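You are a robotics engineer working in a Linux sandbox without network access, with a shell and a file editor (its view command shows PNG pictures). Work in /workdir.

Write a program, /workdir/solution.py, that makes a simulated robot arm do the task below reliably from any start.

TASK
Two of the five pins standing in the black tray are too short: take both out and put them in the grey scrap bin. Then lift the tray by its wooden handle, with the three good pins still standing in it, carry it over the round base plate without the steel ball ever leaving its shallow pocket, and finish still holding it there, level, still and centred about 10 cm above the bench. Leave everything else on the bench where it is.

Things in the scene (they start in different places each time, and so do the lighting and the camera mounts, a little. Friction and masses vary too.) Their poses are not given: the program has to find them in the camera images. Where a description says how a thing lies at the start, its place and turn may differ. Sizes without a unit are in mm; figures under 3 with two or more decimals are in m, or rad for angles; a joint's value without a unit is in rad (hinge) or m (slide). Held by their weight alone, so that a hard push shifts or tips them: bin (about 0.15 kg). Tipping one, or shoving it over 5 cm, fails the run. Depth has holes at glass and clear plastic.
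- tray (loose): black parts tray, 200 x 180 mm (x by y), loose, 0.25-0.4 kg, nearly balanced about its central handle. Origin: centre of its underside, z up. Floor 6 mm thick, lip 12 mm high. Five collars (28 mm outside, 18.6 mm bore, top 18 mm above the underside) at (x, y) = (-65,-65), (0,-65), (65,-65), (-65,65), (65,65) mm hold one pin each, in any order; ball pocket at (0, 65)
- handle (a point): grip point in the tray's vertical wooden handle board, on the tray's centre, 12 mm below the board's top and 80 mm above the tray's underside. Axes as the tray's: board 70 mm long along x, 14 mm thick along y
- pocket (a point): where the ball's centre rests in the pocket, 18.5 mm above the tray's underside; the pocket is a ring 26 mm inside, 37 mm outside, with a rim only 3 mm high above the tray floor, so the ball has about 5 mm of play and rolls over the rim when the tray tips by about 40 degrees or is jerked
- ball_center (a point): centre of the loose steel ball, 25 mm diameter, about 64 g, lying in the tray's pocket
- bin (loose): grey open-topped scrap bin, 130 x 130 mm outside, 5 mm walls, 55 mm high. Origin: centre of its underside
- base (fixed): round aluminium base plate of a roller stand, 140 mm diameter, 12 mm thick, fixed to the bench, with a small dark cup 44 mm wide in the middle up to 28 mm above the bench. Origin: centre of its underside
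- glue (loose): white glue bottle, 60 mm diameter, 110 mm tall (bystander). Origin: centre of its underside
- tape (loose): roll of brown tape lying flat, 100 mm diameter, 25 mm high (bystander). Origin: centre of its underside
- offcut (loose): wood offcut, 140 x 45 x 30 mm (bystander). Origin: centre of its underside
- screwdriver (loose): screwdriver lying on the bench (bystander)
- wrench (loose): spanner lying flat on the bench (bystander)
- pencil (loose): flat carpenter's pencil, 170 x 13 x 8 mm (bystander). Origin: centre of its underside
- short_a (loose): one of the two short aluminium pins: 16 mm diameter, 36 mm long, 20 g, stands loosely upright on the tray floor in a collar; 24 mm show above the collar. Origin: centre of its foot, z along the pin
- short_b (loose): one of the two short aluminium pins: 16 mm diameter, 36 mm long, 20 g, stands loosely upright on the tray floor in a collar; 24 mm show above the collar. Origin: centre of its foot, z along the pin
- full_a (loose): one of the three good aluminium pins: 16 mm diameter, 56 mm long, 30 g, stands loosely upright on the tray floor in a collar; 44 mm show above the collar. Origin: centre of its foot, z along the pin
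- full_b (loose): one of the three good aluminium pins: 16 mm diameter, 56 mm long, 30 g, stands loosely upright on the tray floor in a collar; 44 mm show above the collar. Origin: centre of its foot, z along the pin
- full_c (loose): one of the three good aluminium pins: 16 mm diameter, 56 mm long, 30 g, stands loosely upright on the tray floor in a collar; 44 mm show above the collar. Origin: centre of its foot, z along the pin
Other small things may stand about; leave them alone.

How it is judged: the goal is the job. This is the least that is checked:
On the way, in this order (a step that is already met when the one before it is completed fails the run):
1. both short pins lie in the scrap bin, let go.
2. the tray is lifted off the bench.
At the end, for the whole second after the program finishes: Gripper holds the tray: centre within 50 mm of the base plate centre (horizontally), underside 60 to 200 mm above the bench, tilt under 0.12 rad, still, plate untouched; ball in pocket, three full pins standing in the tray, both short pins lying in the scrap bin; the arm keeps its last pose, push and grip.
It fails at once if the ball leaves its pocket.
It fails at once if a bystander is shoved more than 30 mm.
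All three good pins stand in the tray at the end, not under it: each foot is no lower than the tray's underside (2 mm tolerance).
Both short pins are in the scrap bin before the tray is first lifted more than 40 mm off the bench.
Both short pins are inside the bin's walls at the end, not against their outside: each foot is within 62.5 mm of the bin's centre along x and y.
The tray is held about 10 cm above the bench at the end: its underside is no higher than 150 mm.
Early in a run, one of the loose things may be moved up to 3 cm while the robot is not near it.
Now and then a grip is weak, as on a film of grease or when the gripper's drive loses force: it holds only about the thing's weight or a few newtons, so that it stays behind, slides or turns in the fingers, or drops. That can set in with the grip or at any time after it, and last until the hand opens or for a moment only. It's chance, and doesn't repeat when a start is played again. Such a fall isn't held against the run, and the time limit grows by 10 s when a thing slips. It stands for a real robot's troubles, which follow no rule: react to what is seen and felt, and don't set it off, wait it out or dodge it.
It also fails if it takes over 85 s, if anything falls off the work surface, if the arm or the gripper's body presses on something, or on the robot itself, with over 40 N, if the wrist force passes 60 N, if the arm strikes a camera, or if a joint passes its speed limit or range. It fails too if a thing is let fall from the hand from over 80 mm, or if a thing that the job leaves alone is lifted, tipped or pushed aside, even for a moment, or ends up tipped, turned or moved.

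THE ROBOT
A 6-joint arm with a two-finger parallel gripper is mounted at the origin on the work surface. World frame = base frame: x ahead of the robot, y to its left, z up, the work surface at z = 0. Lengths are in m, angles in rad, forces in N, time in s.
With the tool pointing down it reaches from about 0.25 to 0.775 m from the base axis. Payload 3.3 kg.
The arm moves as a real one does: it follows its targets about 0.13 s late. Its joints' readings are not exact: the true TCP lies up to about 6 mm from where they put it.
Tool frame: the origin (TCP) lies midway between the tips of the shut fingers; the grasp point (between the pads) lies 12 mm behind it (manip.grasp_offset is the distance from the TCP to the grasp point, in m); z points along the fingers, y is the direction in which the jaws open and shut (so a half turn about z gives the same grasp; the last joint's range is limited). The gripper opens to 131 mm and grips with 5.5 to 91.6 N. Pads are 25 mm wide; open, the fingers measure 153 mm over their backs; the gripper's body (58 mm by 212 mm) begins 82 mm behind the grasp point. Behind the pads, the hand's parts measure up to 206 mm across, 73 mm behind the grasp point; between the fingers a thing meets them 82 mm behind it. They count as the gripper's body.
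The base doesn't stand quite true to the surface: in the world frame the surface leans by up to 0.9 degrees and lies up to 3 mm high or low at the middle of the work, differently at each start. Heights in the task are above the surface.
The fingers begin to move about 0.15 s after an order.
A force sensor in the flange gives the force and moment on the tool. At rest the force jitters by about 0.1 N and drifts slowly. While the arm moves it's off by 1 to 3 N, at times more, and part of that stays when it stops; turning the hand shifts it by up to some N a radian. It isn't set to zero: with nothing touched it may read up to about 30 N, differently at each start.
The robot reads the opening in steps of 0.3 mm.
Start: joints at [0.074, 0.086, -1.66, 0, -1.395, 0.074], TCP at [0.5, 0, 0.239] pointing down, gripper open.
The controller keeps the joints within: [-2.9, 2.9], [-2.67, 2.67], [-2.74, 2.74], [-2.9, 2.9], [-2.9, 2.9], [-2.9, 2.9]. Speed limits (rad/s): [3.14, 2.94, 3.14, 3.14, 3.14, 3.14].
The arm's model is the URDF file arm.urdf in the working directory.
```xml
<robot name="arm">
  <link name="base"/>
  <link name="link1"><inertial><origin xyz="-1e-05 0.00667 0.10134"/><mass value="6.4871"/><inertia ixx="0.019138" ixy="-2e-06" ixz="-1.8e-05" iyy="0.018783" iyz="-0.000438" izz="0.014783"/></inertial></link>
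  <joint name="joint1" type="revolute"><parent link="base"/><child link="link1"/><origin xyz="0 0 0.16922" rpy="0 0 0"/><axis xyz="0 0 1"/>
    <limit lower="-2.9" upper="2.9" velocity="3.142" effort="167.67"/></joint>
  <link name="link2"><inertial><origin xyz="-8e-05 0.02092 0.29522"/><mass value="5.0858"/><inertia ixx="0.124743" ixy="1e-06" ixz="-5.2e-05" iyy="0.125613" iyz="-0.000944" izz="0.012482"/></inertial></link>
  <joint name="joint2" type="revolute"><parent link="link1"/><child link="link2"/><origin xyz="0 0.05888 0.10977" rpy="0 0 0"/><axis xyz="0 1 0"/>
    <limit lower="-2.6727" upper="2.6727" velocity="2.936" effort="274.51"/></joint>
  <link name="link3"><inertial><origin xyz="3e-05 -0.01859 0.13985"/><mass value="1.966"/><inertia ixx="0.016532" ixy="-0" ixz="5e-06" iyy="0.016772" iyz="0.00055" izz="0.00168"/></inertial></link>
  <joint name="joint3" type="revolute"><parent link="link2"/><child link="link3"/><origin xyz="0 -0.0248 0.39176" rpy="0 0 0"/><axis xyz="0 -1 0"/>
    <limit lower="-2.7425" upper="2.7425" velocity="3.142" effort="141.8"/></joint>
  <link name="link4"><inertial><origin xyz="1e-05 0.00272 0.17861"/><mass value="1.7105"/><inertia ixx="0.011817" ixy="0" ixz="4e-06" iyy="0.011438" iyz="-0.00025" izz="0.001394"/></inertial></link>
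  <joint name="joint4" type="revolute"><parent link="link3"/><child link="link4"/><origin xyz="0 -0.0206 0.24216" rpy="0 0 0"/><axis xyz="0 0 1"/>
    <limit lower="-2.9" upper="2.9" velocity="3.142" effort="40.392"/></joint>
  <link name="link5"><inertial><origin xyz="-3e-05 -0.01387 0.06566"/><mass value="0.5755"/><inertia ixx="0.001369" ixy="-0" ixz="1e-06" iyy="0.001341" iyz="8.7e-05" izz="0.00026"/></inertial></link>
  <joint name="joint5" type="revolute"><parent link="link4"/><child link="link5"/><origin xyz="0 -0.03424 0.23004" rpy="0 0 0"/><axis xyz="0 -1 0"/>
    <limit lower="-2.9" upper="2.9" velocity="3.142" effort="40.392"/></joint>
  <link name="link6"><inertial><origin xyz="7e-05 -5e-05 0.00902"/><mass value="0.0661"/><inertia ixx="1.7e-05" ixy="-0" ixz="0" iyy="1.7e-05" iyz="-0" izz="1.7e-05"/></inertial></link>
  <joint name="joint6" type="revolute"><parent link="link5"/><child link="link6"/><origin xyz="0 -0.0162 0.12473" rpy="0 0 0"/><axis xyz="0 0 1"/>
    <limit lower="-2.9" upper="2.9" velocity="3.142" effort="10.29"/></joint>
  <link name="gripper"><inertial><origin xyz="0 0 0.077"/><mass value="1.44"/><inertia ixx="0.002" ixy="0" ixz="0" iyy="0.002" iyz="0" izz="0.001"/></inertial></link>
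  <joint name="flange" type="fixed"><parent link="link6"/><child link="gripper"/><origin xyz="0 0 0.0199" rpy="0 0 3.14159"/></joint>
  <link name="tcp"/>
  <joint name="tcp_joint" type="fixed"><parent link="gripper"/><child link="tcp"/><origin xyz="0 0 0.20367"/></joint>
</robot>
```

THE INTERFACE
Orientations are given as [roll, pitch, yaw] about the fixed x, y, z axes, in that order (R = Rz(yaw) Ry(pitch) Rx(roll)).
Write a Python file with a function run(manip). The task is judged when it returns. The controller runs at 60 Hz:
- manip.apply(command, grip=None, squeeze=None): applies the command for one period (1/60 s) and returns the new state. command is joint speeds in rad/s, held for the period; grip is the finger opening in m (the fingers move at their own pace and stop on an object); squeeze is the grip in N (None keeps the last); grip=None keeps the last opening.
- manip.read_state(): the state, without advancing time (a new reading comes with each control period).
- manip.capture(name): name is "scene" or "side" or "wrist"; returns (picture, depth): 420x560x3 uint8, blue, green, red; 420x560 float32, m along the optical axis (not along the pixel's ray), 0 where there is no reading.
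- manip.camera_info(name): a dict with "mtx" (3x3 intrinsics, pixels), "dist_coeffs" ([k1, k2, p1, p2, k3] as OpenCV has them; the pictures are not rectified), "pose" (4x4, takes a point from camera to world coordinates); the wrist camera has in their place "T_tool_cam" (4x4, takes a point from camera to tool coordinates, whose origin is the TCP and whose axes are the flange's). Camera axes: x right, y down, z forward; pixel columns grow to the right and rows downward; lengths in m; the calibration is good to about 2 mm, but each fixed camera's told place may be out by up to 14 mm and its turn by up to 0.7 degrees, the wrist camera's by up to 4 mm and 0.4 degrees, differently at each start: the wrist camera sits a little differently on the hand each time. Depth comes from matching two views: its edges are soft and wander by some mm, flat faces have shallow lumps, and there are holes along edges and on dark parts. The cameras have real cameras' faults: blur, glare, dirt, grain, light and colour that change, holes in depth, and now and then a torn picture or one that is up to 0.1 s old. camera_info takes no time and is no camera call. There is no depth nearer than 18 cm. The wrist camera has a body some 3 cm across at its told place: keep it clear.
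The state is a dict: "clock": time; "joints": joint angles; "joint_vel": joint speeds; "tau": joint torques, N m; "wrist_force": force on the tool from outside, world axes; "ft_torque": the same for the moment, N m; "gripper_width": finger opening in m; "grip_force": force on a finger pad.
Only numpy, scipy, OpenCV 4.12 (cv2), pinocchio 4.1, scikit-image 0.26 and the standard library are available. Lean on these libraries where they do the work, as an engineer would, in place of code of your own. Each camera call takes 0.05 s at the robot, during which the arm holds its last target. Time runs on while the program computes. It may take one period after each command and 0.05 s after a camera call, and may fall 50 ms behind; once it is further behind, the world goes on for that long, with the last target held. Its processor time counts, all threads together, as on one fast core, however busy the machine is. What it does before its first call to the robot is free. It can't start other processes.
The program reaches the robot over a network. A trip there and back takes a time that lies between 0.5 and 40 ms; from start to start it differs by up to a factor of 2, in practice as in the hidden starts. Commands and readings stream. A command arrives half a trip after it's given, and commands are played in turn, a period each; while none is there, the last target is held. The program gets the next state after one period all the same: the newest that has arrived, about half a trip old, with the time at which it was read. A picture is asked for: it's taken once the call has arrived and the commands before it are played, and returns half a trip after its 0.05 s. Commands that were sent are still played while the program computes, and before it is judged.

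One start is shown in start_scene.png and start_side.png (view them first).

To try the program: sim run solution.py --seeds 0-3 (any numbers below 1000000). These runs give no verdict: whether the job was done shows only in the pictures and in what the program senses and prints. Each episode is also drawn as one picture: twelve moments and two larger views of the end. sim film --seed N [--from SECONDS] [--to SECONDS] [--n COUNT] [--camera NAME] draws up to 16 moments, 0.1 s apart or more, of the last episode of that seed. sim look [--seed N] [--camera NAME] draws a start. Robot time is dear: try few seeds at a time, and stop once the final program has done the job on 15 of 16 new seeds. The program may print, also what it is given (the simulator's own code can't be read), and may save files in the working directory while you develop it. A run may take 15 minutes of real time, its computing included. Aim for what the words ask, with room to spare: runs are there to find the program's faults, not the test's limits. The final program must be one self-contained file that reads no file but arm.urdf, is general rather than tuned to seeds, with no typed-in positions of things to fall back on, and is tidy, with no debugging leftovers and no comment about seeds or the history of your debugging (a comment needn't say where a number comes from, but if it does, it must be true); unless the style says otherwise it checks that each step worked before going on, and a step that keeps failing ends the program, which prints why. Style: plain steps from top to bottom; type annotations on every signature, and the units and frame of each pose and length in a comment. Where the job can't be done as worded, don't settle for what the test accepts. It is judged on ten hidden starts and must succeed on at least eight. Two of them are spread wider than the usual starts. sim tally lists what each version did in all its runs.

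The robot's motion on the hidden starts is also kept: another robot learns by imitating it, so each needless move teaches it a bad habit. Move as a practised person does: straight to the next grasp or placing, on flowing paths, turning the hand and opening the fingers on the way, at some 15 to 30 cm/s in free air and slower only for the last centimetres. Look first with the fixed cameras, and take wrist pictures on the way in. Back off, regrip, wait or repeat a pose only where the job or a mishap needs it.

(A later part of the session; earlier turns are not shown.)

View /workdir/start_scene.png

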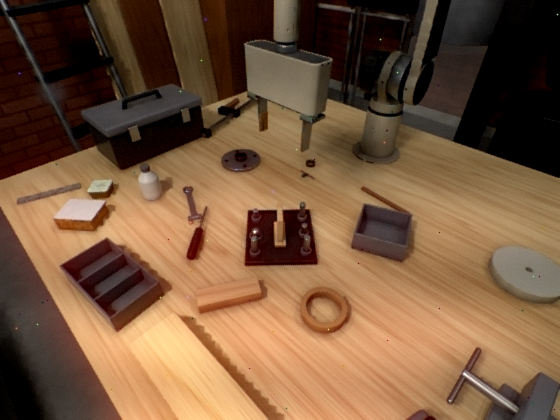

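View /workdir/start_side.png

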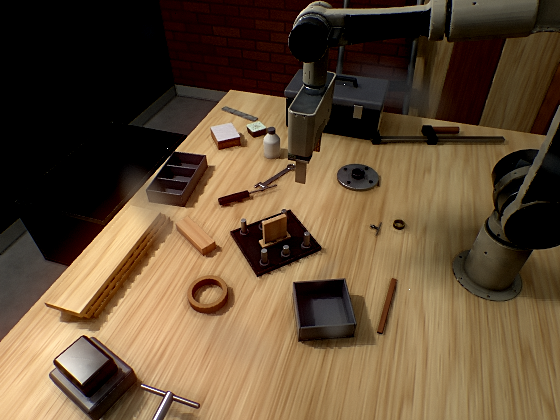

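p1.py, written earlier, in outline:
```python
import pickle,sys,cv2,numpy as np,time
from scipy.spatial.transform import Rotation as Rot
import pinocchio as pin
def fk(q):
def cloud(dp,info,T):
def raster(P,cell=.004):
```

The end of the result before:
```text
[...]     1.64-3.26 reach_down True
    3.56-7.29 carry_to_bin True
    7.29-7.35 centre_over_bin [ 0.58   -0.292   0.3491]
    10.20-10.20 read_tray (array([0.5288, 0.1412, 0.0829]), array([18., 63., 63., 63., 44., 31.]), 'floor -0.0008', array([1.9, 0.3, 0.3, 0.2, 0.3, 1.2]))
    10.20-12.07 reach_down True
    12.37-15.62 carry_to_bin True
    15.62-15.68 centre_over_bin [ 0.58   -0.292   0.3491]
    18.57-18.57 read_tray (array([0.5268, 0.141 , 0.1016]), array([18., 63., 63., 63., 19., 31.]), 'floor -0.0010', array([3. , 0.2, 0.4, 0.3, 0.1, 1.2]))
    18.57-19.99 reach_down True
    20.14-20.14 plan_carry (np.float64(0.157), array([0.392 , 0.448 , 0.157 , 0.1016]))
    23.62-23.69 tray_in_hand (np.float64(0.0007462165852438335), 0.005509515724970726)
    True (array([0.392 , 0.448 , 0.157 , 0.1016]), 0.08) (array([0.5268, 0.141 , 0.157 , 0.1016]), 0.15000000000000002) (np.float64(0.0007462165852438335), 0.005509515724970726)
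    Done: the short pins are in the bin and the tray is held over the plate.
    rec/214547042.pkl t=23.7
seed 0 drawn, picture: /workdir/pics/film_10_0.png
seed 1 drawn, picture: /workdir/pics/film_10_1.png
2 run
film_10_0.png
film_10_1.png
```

View /workdir/pics/film_10_0.png

```bash
cd /workdir; cat > plot.py <<'E'
import pickle,sys,cv2,numpy as np
from p1 import fk
d=pickle.load(open(sys.argv[1],'rb'));L=d['log']
t=np.array([l[3]['clock'] for l in L]);P=np.array([fk(l[3]['joints'])[:3,3] for l in L])
g=lambda k:np.array([l[3][k] for l in L])
v=np.linalg.norm(P[4:]-P[:-4],axis=1)/np.maximum(t[4:]-t[:-4],1e-3);v=np.r_[0,0,v,0,0]
t0,t1=(float(sys.argv[2]),float(sys.argv[3])) if len(sys.argv)>2 else (0,t[-1])
s=(t>=t0)&(t<=t1);ims=[]
for name,Y in (('speed,z',np.c_[v,P[:,2]]),('F',g('wrist_force')-g('wrist_force')[0]),('M',g('ft_torque')-g('ft_torque')[0]),('width',g('gripper_width')[:,None].clip(0,.045)),('gripF',g('grip_force')[:,None])):
    im=np.full((190,1600,3),255,'u1');lo,hi=Y[s].min(),Y[s].max()+1e-9
    for x in np.arange(np.ceil(t0),t1): X=int((x-t0)/(t1-t0)*1600);cv2.line(im,(X,0),(X,190),(220,220,220));cv2.putText(im,'%d'%x,(X,185),0,.4,(0,0,0))
    for y,c in zip(Y[s].T,((0,0,255),(0,160,0),(255,0,0))):
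        cv2.polylines(im,[np.c_[(t[s]-t0)/(t1-t0)*1600,175-(y-lo)/(hi-lo)*165].astype('i4')],False,c)
    cv2.putText(im,'%s %.4f..%.4f'%(name,lo,hi),(5,14),0,.5,(0,0,0));ims.append(im)
cv2.imwrite('v.png',np.vstack(ims))
S=[cv2.putText(r[0].copy(),'%.1f'%st['clock'],(5,20),0,.7,(0,0,255),2) for n,st,r in d['shots']]
S=S[:20];S+=[S[0]*0]*(-len(S)%4)
cv2.imwrite('v0.png',cv2.resize(np.vstack([np.hstack(S[i:i+4]) for i in range(0,len(S),4)]),None,fx=.8,fy=.8,interpolation=cv2.INTER_AREA))
E
python3 plot.py rec/214548865.pkl
```

View /workdir/v.png

View /workdir/v0.png

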